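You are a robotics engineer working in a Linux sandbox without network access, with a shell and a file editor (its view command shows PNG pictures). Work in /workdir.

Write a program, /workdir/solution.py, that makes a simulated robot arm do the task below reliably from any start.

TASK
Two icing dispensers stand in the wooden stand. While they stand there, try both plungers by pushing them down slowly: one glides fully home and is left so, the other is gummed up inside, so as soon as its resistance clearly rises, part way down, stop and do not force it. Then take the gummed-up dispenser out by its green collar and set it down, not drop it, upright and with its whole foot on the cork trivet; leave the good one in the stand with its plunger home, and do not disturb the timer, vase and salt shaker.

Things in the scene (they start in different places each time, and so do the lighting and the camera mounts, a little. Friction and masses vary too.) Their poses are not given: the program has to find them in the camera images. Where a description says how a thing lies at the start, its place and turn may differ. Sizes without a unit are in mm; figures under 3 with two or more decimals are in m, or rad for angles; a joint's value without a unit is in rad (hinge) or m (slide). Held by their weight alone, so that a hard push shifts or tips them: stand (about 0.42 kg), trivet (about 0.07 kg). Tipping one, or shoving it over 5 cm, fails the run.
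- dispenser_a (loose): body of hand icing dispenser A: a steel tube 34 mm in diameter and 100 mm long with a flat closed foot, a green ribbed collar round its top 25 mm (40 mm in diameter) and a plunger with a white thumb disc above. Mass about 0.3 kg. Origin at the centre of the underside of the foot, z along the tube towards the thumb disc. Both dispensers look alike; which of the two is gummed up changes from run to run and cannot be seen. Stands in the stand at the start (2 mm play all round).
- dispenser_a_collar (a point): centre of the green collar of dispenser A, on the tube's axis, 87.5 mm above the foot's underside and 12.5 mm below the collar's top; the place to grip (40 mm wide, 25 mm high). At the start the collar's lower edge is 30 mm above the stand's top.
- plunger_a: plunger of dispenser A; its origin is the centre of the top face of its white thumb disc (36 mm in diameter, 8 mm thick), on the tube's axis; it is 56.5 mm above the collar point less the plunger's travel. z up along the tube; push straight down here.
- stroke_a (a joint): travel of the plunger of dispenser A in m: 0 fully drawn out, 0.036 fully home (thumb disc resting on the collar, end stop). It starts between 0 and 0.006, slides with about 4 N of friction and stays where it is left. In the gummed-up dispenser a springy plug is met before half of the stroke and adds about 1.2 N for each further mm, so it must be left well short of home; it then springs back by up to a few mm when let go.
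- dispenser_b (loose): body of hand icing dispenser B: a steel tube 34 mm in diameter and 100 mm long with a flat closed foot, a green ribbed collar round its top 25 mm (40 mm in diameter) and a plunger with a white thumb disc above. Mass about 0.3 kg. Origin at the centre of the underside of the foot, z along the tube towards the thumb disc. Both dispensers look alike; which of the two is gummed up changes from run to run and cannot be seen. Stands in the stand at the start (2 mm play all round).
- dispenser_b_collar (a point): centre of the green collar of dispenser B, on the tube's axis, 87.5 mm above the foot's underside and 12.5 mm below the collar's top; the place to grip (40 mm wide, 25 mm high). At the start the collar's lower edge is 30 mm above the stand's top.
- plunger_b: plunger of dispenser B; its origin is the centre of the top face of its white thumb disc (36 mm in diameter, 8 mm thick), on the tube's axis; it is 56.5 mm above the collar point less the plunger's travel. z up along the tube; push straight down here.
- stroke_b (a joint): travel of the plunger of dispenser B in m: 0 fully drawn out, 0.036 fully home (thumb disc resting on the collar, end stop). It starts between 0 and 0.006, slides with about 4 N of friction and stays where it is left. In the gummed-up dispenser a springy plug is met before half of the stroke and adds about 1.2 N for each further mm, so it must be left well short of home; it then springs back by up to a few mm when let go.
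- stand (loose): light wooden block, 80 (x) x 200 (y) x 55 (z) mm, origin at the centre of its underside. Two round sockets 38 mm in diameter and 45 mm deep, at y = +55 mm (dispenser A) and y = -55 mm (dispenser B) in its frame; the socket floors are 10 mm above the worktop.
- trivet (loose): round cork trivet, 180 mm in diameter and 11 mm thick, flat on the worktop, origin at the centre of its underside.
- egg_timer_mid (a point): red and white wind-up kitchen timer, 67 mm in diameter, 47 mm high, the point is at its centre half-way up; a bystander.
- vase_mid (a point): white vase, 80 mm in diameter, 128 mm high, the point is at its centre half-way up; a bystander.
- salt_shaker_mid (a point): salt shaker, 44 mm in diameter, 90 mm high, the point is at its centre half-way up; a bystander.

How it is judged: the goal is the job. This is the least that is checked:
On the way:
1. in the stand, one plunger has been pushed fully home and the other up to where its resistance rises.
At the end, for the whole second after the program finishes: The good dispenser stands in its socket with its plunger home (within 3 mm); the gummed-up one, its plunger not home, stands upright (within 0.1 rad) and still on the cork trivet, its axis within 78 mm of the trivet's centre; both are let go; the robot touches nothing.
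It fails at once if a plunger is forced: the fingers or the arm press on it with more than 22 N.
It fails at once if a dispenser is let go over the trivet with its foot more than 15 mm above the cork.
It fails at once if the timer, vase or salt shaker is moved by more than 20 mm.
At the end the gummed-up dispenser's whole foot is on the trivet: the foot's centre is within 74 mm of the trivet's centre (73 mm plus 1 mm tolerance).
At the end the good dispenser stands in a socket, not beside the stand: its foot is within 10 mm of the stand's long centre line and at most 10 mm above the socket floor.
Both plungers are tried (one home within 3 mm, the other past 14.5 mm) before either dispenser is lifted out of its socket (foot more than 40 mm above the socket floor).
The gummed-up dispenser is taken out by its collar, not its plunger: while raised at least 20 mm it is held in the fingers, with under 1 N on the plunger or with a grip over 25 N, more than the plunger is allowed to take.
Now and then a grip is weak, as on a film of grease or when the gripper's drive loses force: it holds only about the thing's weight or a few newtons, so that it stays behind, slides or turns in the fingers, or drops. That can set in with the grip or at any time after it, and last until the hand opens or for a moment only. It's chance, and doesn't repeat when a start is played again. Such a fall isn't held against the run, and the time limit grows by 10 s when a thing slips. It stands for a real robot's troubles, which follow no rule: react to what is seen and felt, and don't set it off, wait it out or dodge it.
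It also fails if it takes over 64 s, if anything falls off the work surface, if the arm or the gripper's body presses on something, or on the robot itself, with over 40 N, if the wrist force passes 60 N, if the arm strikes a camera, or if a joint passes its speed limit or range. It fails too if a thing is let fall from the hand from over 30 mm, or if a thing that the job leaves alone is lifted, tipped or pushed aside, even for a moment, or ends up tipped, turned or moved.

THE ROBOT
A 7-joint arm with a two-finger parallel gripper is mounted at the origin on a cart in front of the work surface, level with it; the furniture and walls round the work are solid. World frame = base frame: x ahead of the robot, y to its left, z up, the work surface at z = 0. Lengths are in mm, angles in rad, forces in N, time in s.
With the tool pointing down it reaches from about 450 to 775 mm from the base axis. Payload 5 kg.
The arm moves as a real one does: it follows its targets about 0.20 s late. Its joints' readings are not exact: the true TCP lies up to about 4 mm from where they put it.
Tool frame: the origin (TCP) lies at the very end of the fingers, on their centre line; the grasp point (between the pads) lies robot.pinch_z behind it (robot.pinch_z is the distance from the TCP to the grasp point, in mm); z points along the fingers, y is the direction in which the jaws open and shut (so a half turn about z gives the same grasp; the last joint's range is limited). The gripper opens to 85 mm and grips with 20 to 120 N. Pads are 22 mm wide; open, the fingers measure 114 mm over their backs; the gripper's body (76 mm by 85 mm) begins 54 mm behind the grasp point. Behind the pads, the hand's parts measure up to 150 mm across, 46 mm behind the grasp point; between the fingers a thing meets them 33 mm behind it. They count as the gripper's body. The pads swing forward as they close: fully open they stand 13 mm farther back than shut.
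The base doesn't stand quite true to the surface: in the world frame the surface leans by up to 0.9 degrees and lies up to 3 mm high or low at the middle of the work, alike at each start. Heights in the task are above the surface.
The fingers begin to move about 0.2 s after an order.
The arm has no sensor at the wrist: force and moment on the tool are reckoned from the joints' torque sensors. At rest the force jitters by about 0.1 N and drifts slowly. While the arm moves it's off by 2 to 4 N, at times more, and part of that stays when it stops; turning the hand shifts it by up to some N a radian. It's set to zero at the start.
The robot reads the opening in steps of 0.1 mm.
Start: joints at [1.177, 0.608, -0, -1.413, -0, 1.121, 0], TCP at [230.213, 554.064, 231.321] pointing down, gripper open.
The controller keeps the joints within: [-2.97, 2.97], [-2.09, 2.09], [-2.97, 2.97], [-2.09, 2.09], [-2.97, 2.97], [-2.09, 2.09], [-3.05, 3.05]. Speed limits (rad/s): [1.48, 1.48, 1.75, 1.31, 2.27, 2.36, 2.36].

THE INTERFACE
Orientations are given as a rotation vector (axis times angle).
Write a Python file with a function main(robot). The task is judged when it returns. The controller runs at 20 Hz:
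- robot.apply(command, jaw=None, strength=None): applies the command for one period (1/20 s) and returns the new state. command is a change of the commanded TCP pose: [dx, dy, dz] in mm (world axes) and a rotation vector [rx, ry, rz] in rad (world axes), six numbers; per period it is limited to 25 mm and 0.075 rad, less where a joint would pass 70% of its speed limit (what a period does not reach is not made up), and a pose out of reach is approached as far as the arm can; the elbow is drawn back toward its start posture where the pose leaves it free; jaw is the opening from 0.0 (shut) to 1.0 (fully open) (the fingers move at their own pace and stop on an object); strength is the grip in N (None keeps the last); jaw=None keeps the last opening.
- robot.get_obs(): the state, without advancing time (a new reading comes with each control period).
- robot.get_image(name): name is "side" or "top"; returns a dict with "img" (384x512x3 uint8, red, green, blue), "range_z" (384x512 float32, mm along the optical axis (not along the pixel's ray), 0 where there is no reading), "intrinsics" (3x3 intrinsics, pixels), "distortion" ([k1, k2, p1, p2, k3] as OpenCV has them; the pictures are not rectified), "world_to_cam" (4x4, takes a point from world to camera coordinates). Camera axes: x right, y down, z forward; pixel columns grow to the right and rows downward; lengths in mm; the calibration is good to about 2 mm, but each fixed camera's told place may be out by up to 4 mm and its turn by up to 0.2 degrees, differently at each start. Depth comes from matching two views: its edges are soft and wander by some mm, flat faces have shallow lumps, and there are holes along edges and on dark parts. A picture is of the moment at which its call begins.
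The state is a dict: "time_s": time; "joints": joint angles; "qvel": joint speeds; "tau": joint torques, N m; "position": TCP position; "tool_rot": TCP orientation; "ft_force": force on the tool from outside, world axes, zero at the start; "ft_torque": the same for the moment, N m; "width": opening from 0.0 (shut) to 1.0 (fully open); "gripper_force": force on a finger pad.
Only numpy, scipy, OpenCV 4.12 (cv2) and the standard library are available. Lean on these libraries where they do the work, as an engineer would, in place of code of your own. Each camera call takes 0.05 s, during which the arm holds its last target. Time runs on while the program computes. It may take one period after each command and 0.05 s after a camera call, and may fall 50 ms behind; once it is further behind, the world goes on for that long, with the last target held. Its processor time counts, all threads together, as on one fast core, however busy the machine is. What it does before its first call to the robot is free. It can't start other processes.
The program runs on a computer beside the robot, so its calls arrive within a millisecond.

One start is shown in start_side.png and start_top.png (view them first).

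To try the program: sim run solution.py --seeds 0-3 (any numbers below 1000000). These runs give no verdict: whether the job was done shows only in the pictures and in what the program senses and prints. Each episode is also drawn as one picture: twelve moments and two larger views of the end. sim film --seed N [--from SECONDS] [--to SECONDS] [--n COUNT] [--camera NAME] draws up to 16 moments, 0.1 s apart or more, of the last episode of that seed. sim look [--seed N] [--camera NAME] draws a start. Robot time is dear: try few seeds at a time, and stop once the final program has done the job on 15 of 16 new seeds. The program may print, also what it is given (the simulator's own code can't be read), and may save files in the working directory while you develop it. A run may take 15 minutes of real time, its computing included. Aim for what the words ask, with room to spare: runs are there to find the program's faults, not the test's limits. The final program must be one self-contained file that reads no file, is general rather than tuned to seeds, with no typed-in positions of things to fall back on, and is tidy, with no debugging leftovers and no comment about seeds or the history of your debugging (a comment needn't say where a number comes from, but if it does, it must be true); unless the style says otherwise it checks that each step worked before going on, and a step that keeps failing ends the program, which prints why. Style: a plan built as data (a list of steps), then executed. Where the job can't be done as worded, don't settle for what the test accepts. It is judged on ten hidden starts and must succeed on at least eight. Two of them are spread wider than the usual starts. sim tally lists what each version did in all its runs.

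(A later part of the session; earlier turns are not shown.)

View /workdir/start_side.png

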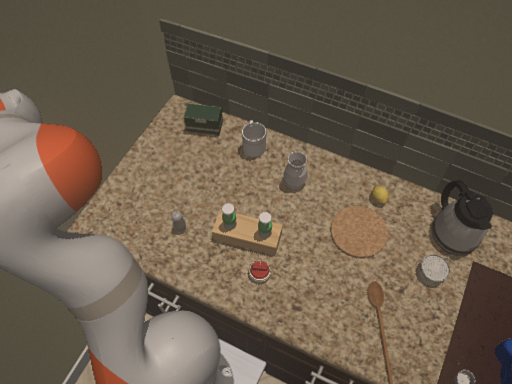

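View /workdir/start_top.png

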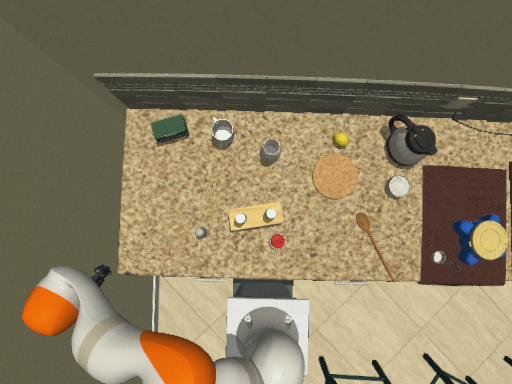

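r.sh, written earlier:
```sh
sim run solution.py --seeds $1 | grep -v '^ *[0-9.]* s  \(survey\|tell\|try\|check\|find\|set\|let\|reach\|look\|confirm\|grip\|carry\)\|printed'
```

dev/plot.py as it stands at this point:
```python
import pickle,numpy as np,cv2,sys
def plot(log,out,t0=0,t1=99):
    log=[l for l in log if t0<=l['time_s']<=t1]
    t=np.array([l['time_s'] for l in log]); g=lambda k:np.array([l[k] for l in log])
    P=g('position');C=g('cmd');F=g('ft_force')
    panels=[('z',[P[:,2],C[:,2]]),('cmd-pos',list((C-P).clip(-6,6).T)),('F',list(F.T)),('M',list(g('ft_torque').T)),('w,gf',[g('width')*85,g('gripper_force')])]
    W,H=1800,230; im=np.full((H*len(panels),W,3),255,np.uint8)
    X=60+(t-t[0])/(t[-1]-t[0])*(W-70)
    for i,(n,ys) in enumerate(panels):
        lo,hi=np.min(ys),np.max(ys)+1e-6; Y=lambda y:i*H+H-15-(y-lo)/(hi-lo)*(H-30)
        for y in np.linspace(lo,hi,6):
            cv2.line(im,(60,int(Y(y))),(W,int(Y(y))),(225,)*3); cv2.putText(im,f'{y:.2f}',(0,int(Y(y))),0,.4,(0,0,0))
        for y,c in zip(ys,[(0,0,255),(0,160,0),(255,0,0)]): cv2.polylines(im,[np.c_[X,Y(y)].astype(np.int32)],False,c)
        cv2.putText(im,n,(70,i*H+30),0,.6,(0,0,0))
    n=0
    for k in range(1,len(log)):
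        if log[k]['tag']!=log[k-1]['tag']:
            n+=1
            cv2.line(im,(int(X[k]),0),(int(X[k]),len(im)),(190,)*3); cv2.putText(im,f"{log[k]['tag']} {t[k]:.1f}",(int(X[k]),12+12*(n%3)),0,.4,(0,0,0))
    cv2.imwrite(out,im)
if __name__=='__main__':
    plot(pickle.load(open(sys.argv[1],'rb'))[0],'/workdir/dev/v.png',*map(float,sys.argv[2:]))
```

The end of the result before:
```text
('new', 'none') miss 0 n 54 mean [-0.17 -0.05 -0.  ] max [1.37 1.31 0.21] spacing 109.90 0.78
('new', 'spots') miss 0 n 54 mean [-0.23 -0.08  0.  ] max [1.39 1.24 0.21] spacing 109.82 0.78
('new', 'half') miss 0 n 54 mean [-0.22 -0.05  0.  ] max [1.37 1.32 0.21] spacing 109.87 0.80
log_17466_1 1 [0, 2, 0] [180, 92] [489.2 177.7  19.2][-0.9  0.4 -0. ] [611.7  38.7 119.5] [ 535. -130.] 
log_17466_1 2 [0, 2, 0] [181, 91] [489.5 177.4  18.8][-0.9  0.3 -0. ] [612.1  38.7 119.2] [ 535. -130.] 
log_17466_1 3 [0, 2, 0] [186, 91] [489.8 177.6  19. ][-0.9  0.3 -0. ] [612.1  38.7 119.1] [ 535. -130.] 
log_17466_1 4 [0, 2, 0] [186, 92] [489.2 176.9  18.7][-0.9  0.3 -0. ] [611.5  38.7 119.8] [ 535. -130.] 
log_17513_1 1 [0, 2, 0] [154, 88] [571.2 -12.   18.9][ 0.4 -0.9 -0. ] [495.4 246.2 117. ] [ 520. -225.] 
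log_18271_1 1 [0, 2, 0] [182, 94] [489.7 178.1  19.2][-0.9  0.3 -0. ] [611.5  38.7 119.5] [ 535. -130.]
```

```bash
cd /workdir; sed -n '/^class View/,/^class Trial/p' solution.py
```

```bash
cd /workdir; sh dev/r.sh 300-303 | grep -v drawn; sh dev/r.sh 304-307 | grep -v drawn
```

```text
class View:
    """One camera's coloured points over the map, as x, y and height above the worktop."""

    def __init__(self, robot, name, frames=3):
        shots = [robot.get_image(name) for _ in range(frames)]
        shot = shots[0]
        ranges = np.array([s["range_z"] for s in shots])
        depth = ranges.sum(0) / np.maximum((ranges > 0).sum(0), 1)
        rows, cols = np.nonzero(depth)
        rays = cv2.undistortPoints(np.c_[cols, rows].astype(np.float32)[:, None],
                                   shot["intrinsics"], shot["distortion"])[:, 0]
        to_world = np.linalg.inv(shot["world_to_cam"])
        self.eye = to_world[:3, 3]
        rays = np.c_[rays, np.ones(len(rays))] @ to_world[:3, :3].T
        points = self.eye + rays * depth[rows, cols, None]
        keep = ((points[:, :2] > MAP_XY[0, 0]) & (points[:, :2] < MAP_XY[-1, -1])).all(1)
        keep &= points[:, 2] > -25
        points, pixels = points[keep], (rows[keep], cols[keep])

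        design = np.c_[points[:, :2], np.ones(len(points))]
        self.plane = np.zeros(3)
        for tolerance in (15, 8, 5, 4):
            flat = np.abs(points[:, 2] - design @ self.plane) < tolerance
            check(flat.sum() > 2000, f"the {name} camera does not see the worktop")
            self.plane = np.linalg.lstsq(design[flat], points[flat, 2], rcond=None)[0]
        self.xy = points[:, :2]
        self.height = points[:, 2] - design @ self.plane
        red, green, blue = np.mean([s["img"][pixels] for s in shots], axis=0).T
        self.green = (green > 1.1 * np.maximum(red, blue) + 2) & (self.height > 15)
        self.grey = ~self.green & (blue > 0.75 * red)       # white or steel, lit or shaded

    def height_map(self):
        heights = np.zeros(MAP_SHAPE, np.float32)
        np.maximum.at(heights, cell_of(self.xy), self.height)
        return cv2.medianBlur(heights, 3)

    def thumb_disc(self, collar):
        """Centre of the top face of the level thumb disc above a collar, or None."""
        near = (norm(self.xy - collar[:2]) < 40) & (self.height < collar[2] + 70)
        xy, height = self.xy[near], self.height[near]
        face = self.grey[near] & (height > max(collar[2] + 8, HOME_LENGTH - 10))
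        if face.sum() < 25:
            return None
        face &= height > np.percentile(height[face], 80) - 6
        centre = np.median(xy[face], axis=0)
        core = face & (norm(xy - centre) < 0.6 * DISC_RADIUS)
        if core.sum() < 8:
            return None
        level = np.median(height[core])
        # Depth sags at the rim, so the points are cast along their rays onto the disc's mid-plane.
        eye_height = self.eye[2] - self.plane @ [*centre, 1]
        stretch = (eye_height - level + DISC_THICKNESS / 2) / (eye_height - height)
        cast = self.eye[:2] + (xy - self.eye[:2]) * stretch[:, None]
        disc = self.grey[near] & (norm(cast - centre) < DISC_RADIUS + 4) & (height > level - 35)
        return np.r_[cast[disc].mean(0), level] if disc.sum() >= 35 else None


@dataclass
class Dispenser:
    """A standing one is placed by the top of its thumb disc, a lying one by its collar."""
    point: np.ndarray
    axis: np.ndarray

    @property
    def standing(self):
        return self.axis[2] > 0.5


class Scene:
    """What both cameras see; points are x, y and height above the worktop."""

    def __init__(self, robot):
        self.top = View(robot, "top")
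        self.views = [self.top, View(robot, "side")]
        self.plane = np.mean([view.plane for view in self.views], axis=0)
        self.heights = self.top.height_map()

    def collars(self):
        """Rough centres of the green patches that are of a collar's size, largest first."""
        points = np.vstack([np.c_[v.xy, v.height][v.green] for v in self.views])
        marks = np.zeros(MAP_SHAPE, np.uint8)
        marks[cell_of(points)] = 1
        labels = ndimage.label(cv2.dilate(marks, round_kernel(CELL)))[0][cell_of(points)]
        patches = sorted((points[labels == label] for label in np.unique(labels)), key=len, reverse=True)
        return [np.median(p, axis=0) for p in patches
                if len(p) >= 12 and norm(p[:, :2].std(0)) < 25]

    def dispensers(self):
        found = []
        for collar in self.collars():
            if any(norm(d.point - COLLAR_HEIGHT * d.axis - collar) < 40 for d in found if not d.standing):
                continue    # the foot is green too
            discs = [d for d in (view.thumb_disc(collar) for view in self.views) if d is not None]
            one = Dispenser(np.mean(discs, axis=0), UP) if discs else self.lying_dispenser(collar)
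            if one is not None:
                found.append(one)
        return found

    def lying_dispenser(self, collar):
        """The dispenser whose tube lies level beside this collar, or None."""
        view = self.top
        green = view.green & (norm(view.xy - collar[:2]) < 35)
        if green.sum() < 25:
            return None
        centre, crest = view.xy[green].mean(0), np.percentile(view.height[green], 80)
        offsets = view.xy[view.grey & (np.abs(view.height - crest + 7) < 10)] - centre
        offsets = offsets[(norm(offsets) > 20) & (norm(offsets) < COLLAR_HEIGHT)]

        def tube(direction):
            along = offsets @ direction[:2]
            return offsets[(along > 0) & (norm(offsets - np.outer(along, direction[:2])) < 18)]

        points = max((tube(heading(a)) for a in np.linspace(0, 2 * np.pi, 72)), key=len)
        if len(points) < 50:
            return None
        foot_way = points.mean(0)
        return Dispenser(np.r_[centre, crest - COLLAR_WIDTH / 2], -np.r_[foot_way, 0] / norm(foot_way))

    def trivet(self):
        """Centre of the round slab of the trivet's size and thickness."""
        slab = (np.abs(self.heights - TRIVET_HEIGHT - 1) < 5).astype(np.float32)
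        inner = round_kernel(TRIVET_RADIUS - 5).astype(np.float32)
        outer = round_kernel(TRIVET_RADIUS + 25).astype(np.float32)
        filled, around = (cv2.filter2D(slab, -1, k, borderType=cv2.BORDER_CONSTANT) for k in (inner, outer))
        score = filled / inner.sum() - (around - filled) / (outer.sum() - inner.sum())
        check(score.max() > 0.5, "the trivet is not to be seen")
        return MAP_XY[np.unravel_index(score.argmax(), MAP_SHAPE)]


# ---------------------------------------------------------------- planning

def tool_rotation(pointing, jaw_axis):
    return Rotation.from_matrix(np.column_stack([np.cross(jaw_axis, pointing), jaw_axis, pointing]))


def pointing_down(jaw_axis, position):
    """Of the two equal grasps, the one that keeps the last joint nearer mid-range."""
    sign = 1 if np.cross(jaw_axis, -UP)[:2] @ position[:2] > 0 else -1
    return tool_rotation(-UP, sign * jaw_axis)


def wrist_joints(position, rotation):
    """The last three joints with the elbow up, or None if the pose is too near a limit."""
    wrist = position - rotation.apply(UP) * WRIST_TO_TCP - SHOULDER * UP
    span = norm(wrist)
    if not 430 < span < 805:
        return None
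    bend = np.arccos((span ** 2 + FOREARM ** 2 - UPPER_ARM ** 2) / (2 * span * FOREARM))
    forearm = Rotation.from_euler("ZY", [np.arctan2(wrist[1], wrist[0]), np.arccos(wrist[2] / span) + bend])
    joints = (forearm.inv() * rotation * Rotation.from_rotvec(np.pi * UP)).as_euler("ZYZ")
    return joints if abs(joints[0]) < 2.0 and 0.35 < joints[1] < 2.05 and abs(joints[2]) < 2.9 else None


def arc(start, end):
    """Points of a swing round the base; a straight line would pass too near it."""
    ends = [(norm(p[:2]), np.arctan2(p[1], p[0]), p[2]) for p in (start, end)]
    return np.array([radius * heading(angle) + z * UP for radius, angle, z in np.linspace(*ends, 17)])


def can_swing(*poses):
    """Whether the wrist can follow swings through these poses without unwinding."""
    for (start, first), (end, last) in zip(poses, poses[1:]):
        turn = (last * first.inv()).as_rotvec()
        joints = [wrist_joints(point, Rotation.from_rotvec(share * turn) * first)
                  for point, share in zip(arc(start, end)[::2], np.linspace(0, 1, 9))]
        if any(j is None for j in joints) or np.abs(np.diff(joints, axis=0)).max() > 1.0:
            return False
    return True


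def hand_clearance(heights, position, rotation):
    """Least height of the open hand over the map, up to the 25 mm that count as ample."""
    grid = np.linspace(-1, 1, 7)
    hull = np.array([(u * x, v * y, -back) for back, x, y in HAND_HULL for u in grid for v in grid])
    points = position + rotation.apply(hull)
    return min(25.0, (points[:, 2] - heights[cell_of(points)]).min())


def low_route(heights, start, goal):
    """Points (x, y, height of the foot) of a way that keeps low and skirts tall things."""
    floor = np.max([cv2.dilate(heights, round_kernel(r)) - above for r, above in CARRY_HULL], axis=0)
    radius = norm(MAP_XY)
    cost = (1 + floor / 10 + 50 * ((radius < REACH[0]) | (radius > REACH[1]))).ravel()
    index = np.arange(floor.size).reshape(MAP_SHAPE)
    links = [(index[:-1], index[1:], 1), (index[:, :-1], index[:, 1:], 1),
             (index[:-1, :-1], index[1:, 1:], 2 ** 0.5), (index[:-1, 1:], index[1:, :-1], 2 ** 0.5)]
    graph = sum(sparse.csr_matrix(((cost[a] + cost[b]).ravel() * length, (a.ravel(), b.ravel())),
                                  shape=(floor.size,) * 2) for a, b, length in links)
    toward_goal = dijkstra(graph, directed=False, indices=index[cell_of(goal)], return_predecessors=True)[1]
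    cells = [index[cell_of(start)]]
    while toward_goal[cells[-1]] >= 0:
        cells.append(toward_goal[cells[-1]])
    xy = ndimage.gaussian_filter1d(MAP_XY.reshape(-1, 2)[cells], 2, axis=0, mode="nearest")
    xy = np.vstack([start[:2], xy[1:-1], goal[:2]])
    along = np.r_[0, np.cumsum(norm(np.diff(xy, axis=0)))]
    ramped = (floor[cell_of(xy)] - 2 * np.abs(along[:, None] - along)).max(1)
    return np.c_[xy, ramped + CARRY_CLEARANCE]


# ---------------------------------------------------------------- moving

class Arm:
    """Keeps the commanded pose, which the real one follows a little late."""

    def __init__(self, robot):
        self.robot = robot
        self.state = robot.get_obs()
        self.adopt_real_pose()

    position = property(lambda self: self.state["position"])
    force = property(lambda self: self.state["ft_force"])
    moment = property(lambda self: self.state["ft_torque"])
    pad_force = property(lambda self: self.state["gripper_force"])
    width = property(lambda self: self.state["width"] * JAW_RANGE)

    def adopt_real_pose(self):
        self.target = self.position.copy()
        self.rotation = Rotation.from_rotvec(self.state["tool_rot"])

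    def tick(self, shift=(0, 0, 0), turn=(0, 0, 0), width=None):
        jaw = None if width is None else width / JAW_RANGE
        self.state = self.robot.apply(np.r_[shift, turn], jaw=jaw, strength=GRIP_FORCE)
        self.target = self.target + shift
        self.rotation = Rotation.from_rotvec(turn) * self.rotation

    def wait(self, seconds, width=None):
        for _ in range(round(seconds / DT)):
            self.tick(width=width)

    def set_fingers(self, width):
        """Open or shut the empty hand and make sure of it."""
        for _ in range(30):
            self.tick(width=width)
            if abs(self.width - width) < 2:
                return
        raise StepFailed(f"the fingers stay at {self.width:.0f} mm instead of {width:.0f} mm")

    def halt(self):
        """Take back what the arm has not yet done."""
        self.tick(self.position - self.target)

    def follow(self, points, speed, rotation=None, watch=None):
        """Pass along the points with soft ends; halts if watch raises StepFailed."""
        path = np.vstack([self.target, points])
        along = np.r_[0, np.cumsum(norm(np.diff(path, axis=0)))]
        turn = np.zeros(3) if rotation is None else (rotation * self.rotation.inv()).as_rotvec()
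        ticks = int(max(along[-1] / speed, norm(turn) / 0.8) / DT) + 1
        pace = np.convolve(np.ones(ticks), np.hanning(5 + int(speed / 50))[1:-1])
        pace /= pace.sum()
        for share, done in zip(pace, np.cumsum(pace)):
            goal = np.array([np.interp(done * along[-1], along, column) for column in path.T])
            self.tick(goal - self.target, turn * share)
            self.guard(watch)

    def guard(self, watch):
        try:
            if watch:
                watch()
        except StepFailed:
            self.halt()
            self.wait(0.4)
            self.adopt_real_pose()      # the controller may have cut the sudden order short
            raise

    def move(self, position, rotation=None, speed=300.0, watch=None):
        """Go to a pose and make sure of having got there."""
        rotation = self.rotation if rotation is None else rotation
        for _ in range(3):
            self.follow(arc(self.target, position), speed, rotation, watch)
            for _ in range(16):
                self.tick()
                self.guard(watch)
                twist = (Rotation.from_rotvec(self.state["tool_rot"]) * rotation.inv()).magnitude()
                if norm(self.position - position) < 1.5 and twist < 0.015:
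                    return
            self.adopt_real_pose()
        raise StepFailed(f"the arm does not get to {np.round(position)}")

    def bump_watch(self, limit):
        """A watch that fails when the force departs from its present value."""
        rest = self.force.copy()
        return lambda: check(norm(self.force - rest) < limit, "the hand ran into something")


# ---------------------------------------------------------------- the steps

@dataclass
class Trial:
```

```text
seed 300: ran (36.58 s, 0.08 s of it while the program computed)
  peaks (forces smoothed over 0.04 s; joint_speed as a share of its limit): {'wrist_N': 12.04, 'joint_speed': 0.47}
      end stop after 34.1 of 33.7 mm, 6.0 N against 3.6 N gliding
      plug after 15.7 of 32.0 mm, 8.3 N against 3.6 N gliding
      it stands 1 mm from the trivet's centre
      its disc is -0.7 mm from home, 0 mm from where it started
    Done.
seed 301: ran (35.65 s)
  peaks (forces smoothed over 0.04 s; joint_speed as a share of its limit): {'wrist_N': 8.81, 'joint_speed': 0.47}
      end stop after 34.7 of 34.4 mm, 6.7 N against 3.6 N gliding
      plug after 18.1 of 36.0 mm, 8.5 N against 3.6 N gliding
      it stands 1 mm from the trivet's centre
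      its disc is -0.6 mm from home, 0 mm from where it started
    Done.
seed 302: ran (36.46 s, 0.06 s of it while the program computed)
  peaks (forces smoothed over 0.04 s; joint_speed as a share of its limit): {'wrist_N': 10.47, 'joint_speed': 0.44}
      end stop after 31.8 of 30.6 mm, 8.1 N against 3.6 N gliding
      plug after 13.4 of 30.8 mm, 8.5 N against 3.6 N gliding
      it stands 2 mm from the trivet's centre
      its disc is -0.9 mm from home, 0 mm from where it started
    Done.
seed 303: ran (42.09 s, 0.09 s of it while the program computed)
  peaks (forces smoothed over 0.04 s; joint_speed as a share of its limit): {'wrist_N': 8.74, 'joint_speed': 0.48}
      plug after 14.9 of 32.5 mm, 8.5 N against 3.6 N gliding
      end stop after 35.1 of 34.9 mm, 6.2 N against 3.6 N gliding
      it stands 4 mm from the trivet's centre
      its disc is -0.3 mm from home, 1 mm from where it started
    Done.
4 run
seed 304: ran (41.5 s)
  peaks (forces smoothed over 0.04 s; joint_speed as a share of its limit): {'wrist_N': 13.86, 'joint_speed': 0.49}
      plug after 14.8 of 32.0 mm, 8.3 N against 3.6 N gliding
      end stop after 34.9 of 35.3 mm, 8.0 N against 3.6 N gliding
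      it stands 41 mm from the trivet's centre
      its disc is -0.7 mm from home, 1 mm from where it started
    Done.
seed 305: ran (36.65 s)
  peaks (forces smoothed over 0.04 s; joint_speed as a share of its limit): {'wrist_N': 13.23, 'joint_speed': 0.49}
      end stop after 30.8 of 30.0 mm, 8.1 N against 3.6 N gliding
      plug after 15.3 of 32.3 mm, 8.5 N against 3.6 N gliding
      it stands 6 mm from the trivet's centre
      its disc is +0.1 mm from home, 1 mm from where it started
    Done.
seed 306: ran (36.05 s)
  peaks (forces smoothed over 0.04 s; joint_speed as a share of its limit): {'wrist_N': 13.22, 'joint_speed': 0.49}
      end stop after 35.4 of 34.3 mm, 10.2 N against 3.6 N gliding
      plug after 13.0 of 30.5 mm, 8.3 N against 3.6 N gliding
      centring the hand by +3.0 mm
      it stands 4 mm from the trivet's centre
      its disc is -0.4 mm from home, 1 mm from where it started
    Done.
seed 307: ran (54.65 s)
  peaks (forces smoothed over 0.04 s; joint_speed as a share of its limit): {'wrist_N': 17.37, 'joint_speed': 0.46}
      end stop after 33.6 of 33.5 mm, 7.1 N against 3.6 N gliding
      plug after 12.4 of 29.4 mm, 8.5 N against 3.6 N gliding
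      centring the hand by +2.6 mm
      failed: the grip gave way (24 N on the pads)
      failed: the gummed-up dispenser does not stand on the trivet
      centring the hand by +3.4 mm
      it stands 5 mm from the trivet's centre
      its disc is +0.2 mm from home, 1 mm from where it started
    Done.
4 run
```

```bash
cd /workdir; sh dev/r.sh 308-311 | grep -v drawn; sh dev/r.sh 312-315 | grep -v drawn; sim tally | tail -2
python3 - <<'E'
import cv2,glob,numpy as np
t=[]
for s in range(300,316):
    im=cv2.imread(glob.glob(f'/workdir/pics/film_*_{s}.png')[0])
    a=cv2.resize(im[30:185,70:260],(228,186)); b=cv2.resize(im[735:1045,740:1120],(228,186))
    c=np.hstack([a,b]); cv2.putText(c,str(s),(5,22),0,.6,(255,255,255),2); t.append(c)
cv2.imwrite('/workdir/dev/v.png',cv2.resize(np.vstack([np.hstack(t[i:i+2]) for i in range(0,16,2)]),None,fx=1.35,fy=1.35))
E
```

View /workdir/dev/v.png

```text
seed 308: ran (40.3 s)
  peaks (forces smoothed over 0.04 s; joint_speed as a share of its limit): {'wrist_N': 11.24, 'joint_speed': 0.49}
      plug after 15.0 of 32.4 mm, 8.4 N against 3.6 N gliding
      end stop after 32.3 of 32.6 mm, 8.4 N against 3.6 N gliding
      it stands 4 mm from the trivet's centre
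      its disc is +0.2 mm from home, 1 mm from where it started
    Done.
seed 309: ran (35.5 s)
  peaks (forces smoothed over 0.04 s; joint_speed as a share of its limit): {'wrist_N': 10.02, 'joint_speed': 0.47}
      end stop after 30.8 of 30.3 mm, 6.5 N against 3.6 N gliding
      plug after 12.9 of 31.4 mm, 8.3 N against 3.6 N gliding
      it stands 2 mm from the trivet's centre
      its disc is -0.7 mm from home, 1 mm from where it started
    Done.
seed 310: ran (36.65 s)
  peaks (forces smoothed over 0.04 s; joint_speed as a share of its limit): {'wrist_N': 8.57, 'joint_speed': 0.45}
      end stop after 35.0 of 34.4 mm, 7.1 N against 3.6 N gliding
      plug after 14.4 of 33.2 mm, 8.2 N against 3.6 N gliding
      centring the hand by +1.5 mm
      it stands 2 mm from the trivet's centre
      its disc is -1.1 mm from home, 1 mm from where it started
    Done.
seed 311: ran (39.87 s, 0.07 s of it while the program computed)
  peaks (forces smoothed over 0.04 s; joint_speed as a share of its limit): {'wrist_N': 11.85, 'joint_speed': 0.45}
      plug after 17.4 of 35.8 mm, 8.4 N against 3.6 N gliding
      end stop after 34.8 of 35.5 mm, 8.8 N against 3.6 N gliding
      centring the hand by -1.9 mm
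      it stands 2 mm from the trivet's centre
      its disc is -0.8 mm from home, 1 mm from where it started
    Done.
4 run
seed 312: ran (40.45 s)
  peaks (forces smoothed over 0.04 s; joint_speed as a share of its limit): {'wrist_N': 8.6, 'joint_speed': 0.44}
      plug after 14.1 of 31.9 mm, 8.3 N against 3.6 N gliding
      end stop after 34.7 of 34.5 mm, 6.5 N against 3.6 N gliding
      centring the hand by -4.1 mm
      it stands 2 mm from the trivet's centre
      its disc is +0.6 mm from home, 1 mm from where it started
    Done.
seed 313: ran (37.06 s, 0.06 s of it while the program computed)
  peaks (forces smoothed over 0.04 s; joint_speed as a share of its limit): {'wrist_N': 10.78, 'joint_speed': 0.47}
      end stop after 30.8 of 29.9 mm, 7.7 N against 3.6 N gliding
      plug after 15.0 of 33.3 mm, 8.5 N against 3.6 N gliding
      centring the hand by +1.9 mm
      it stands 4 mm from the trivet's centre
      its disc is -0.0 mm from home, 0 mm from where it started
    Done.
seed 314: ran (35.33 s, 0.13 s of it while the program computed)
  peaks (forces smoothed over 0.04 s; joint_speed as a share of its limit): {'wrist_N': 10.47, 'joint_speed': 0.46}
      end stop after 35.4 of 34.7 mm, 8.5 N against 3.6 N gliding
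      plug after 14.5 of 32.4 mm, 8.2 N against 3.6 N gliding
      it stands 2 mm from the trivet's centre
      its disc is +0.3 mm from home, 1 mm from where it started
    Done.
seed 315: ran (35.21 s, 0.06 s of it while the program computed)
  peaks (forces smoothed over 0.04 s; joint_speed as a share of its limit): {'wrist_N': 10.81, 'joint_speed': 0.47}
      end stop after 32.2 of 31.2 mm, 6.0 N against 3.6 N gliding
      plug after 13.0 of 30.7 mm, 8.3 N against 3.6 N gliding
      it stands 2 mm from the trivet's centre
      its disc is -0.4 mm from home, 0 mm from where it started
    Done.
4 run
version 13, solution.py: 16 runs, on seeds 200-215; peak wrist force 22 N, highest fall 0 mm, largest shift of a thing to be left alone 580 mm
version 14, solution.py as it stands: 16 runs, on seeds 300-315; peak wrist force 17 N, highest fall 0 mm, largest shift of a thing to be left alone 582 mm
```

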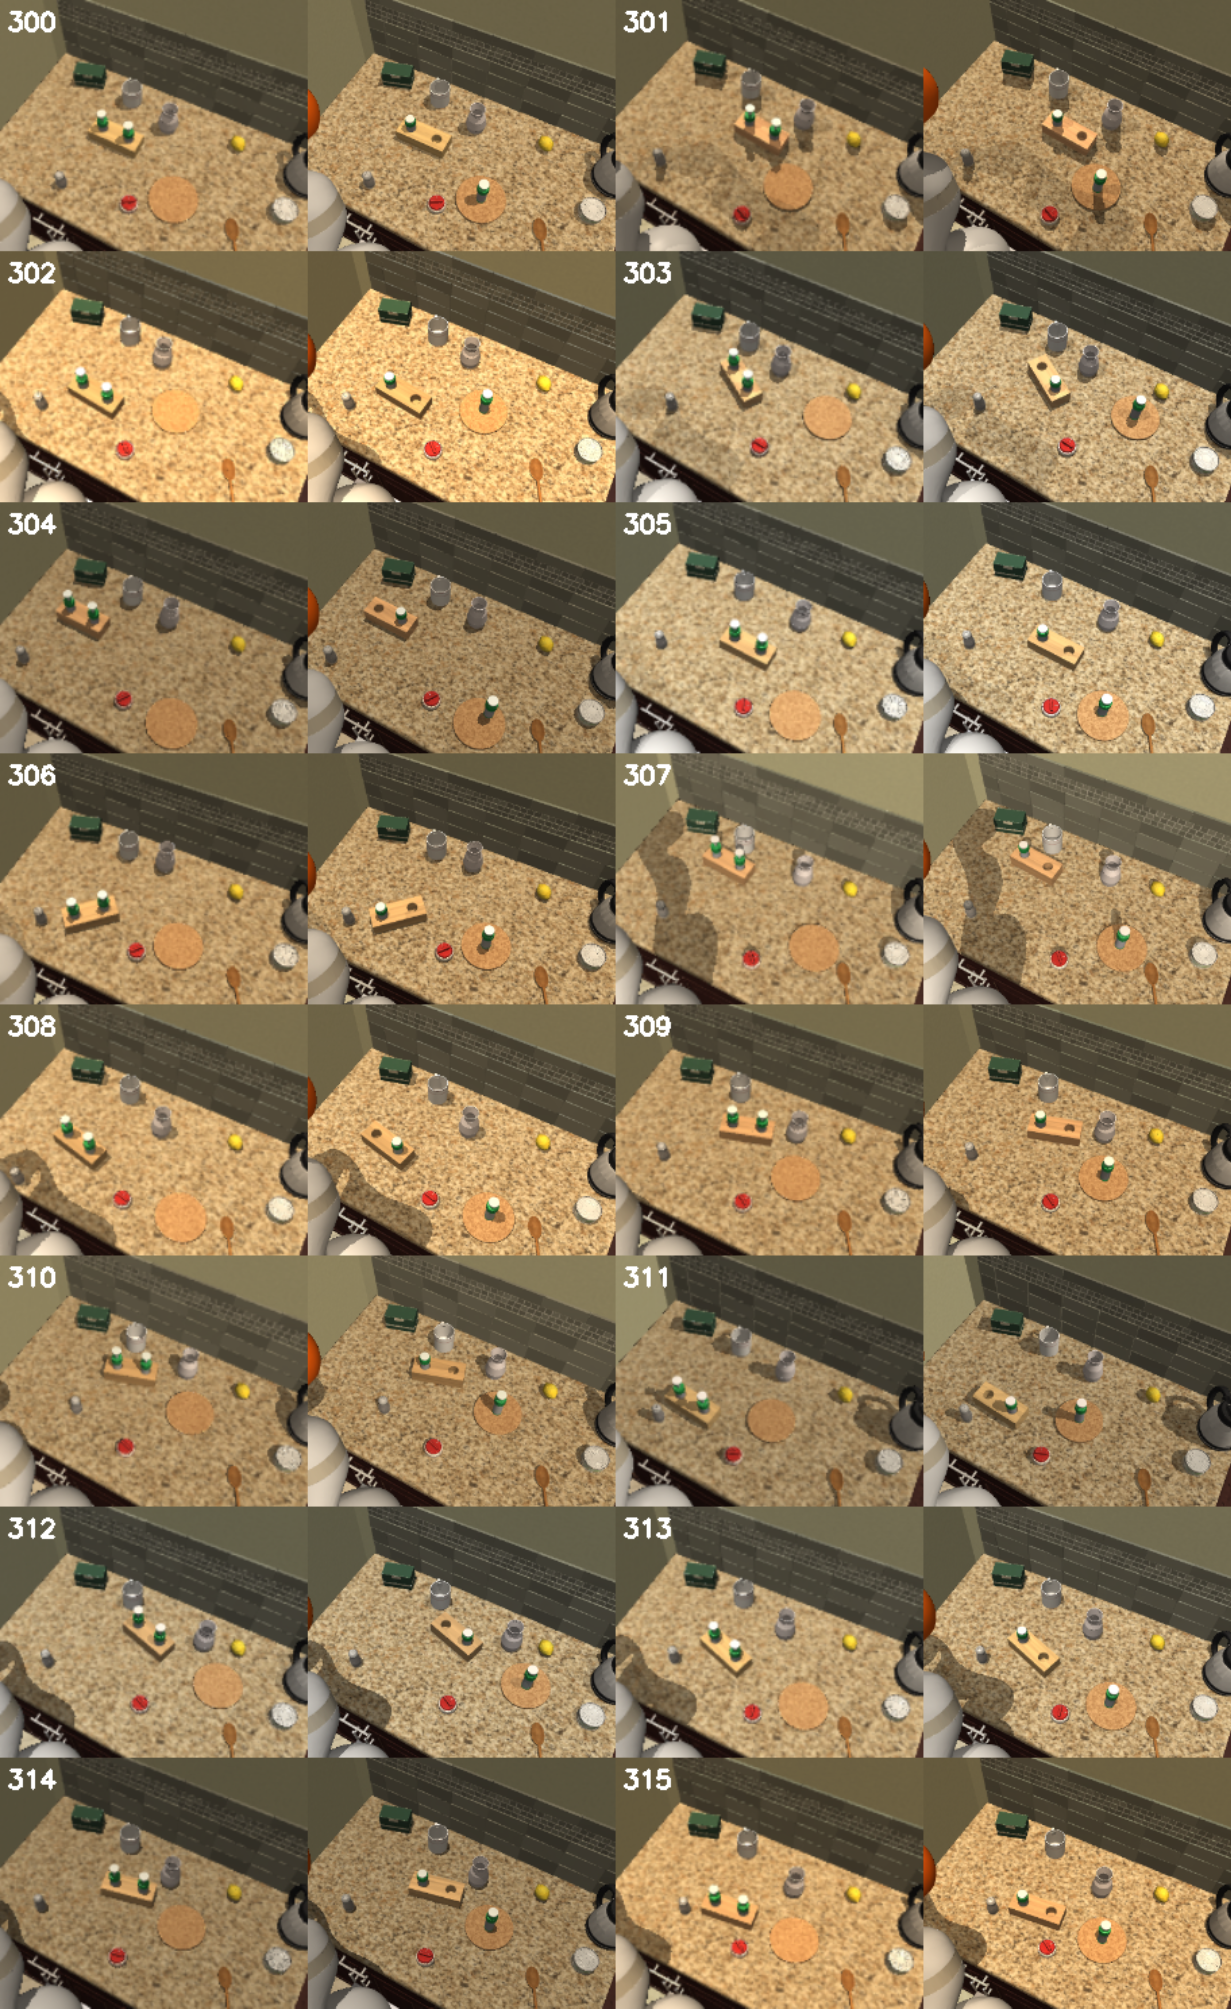

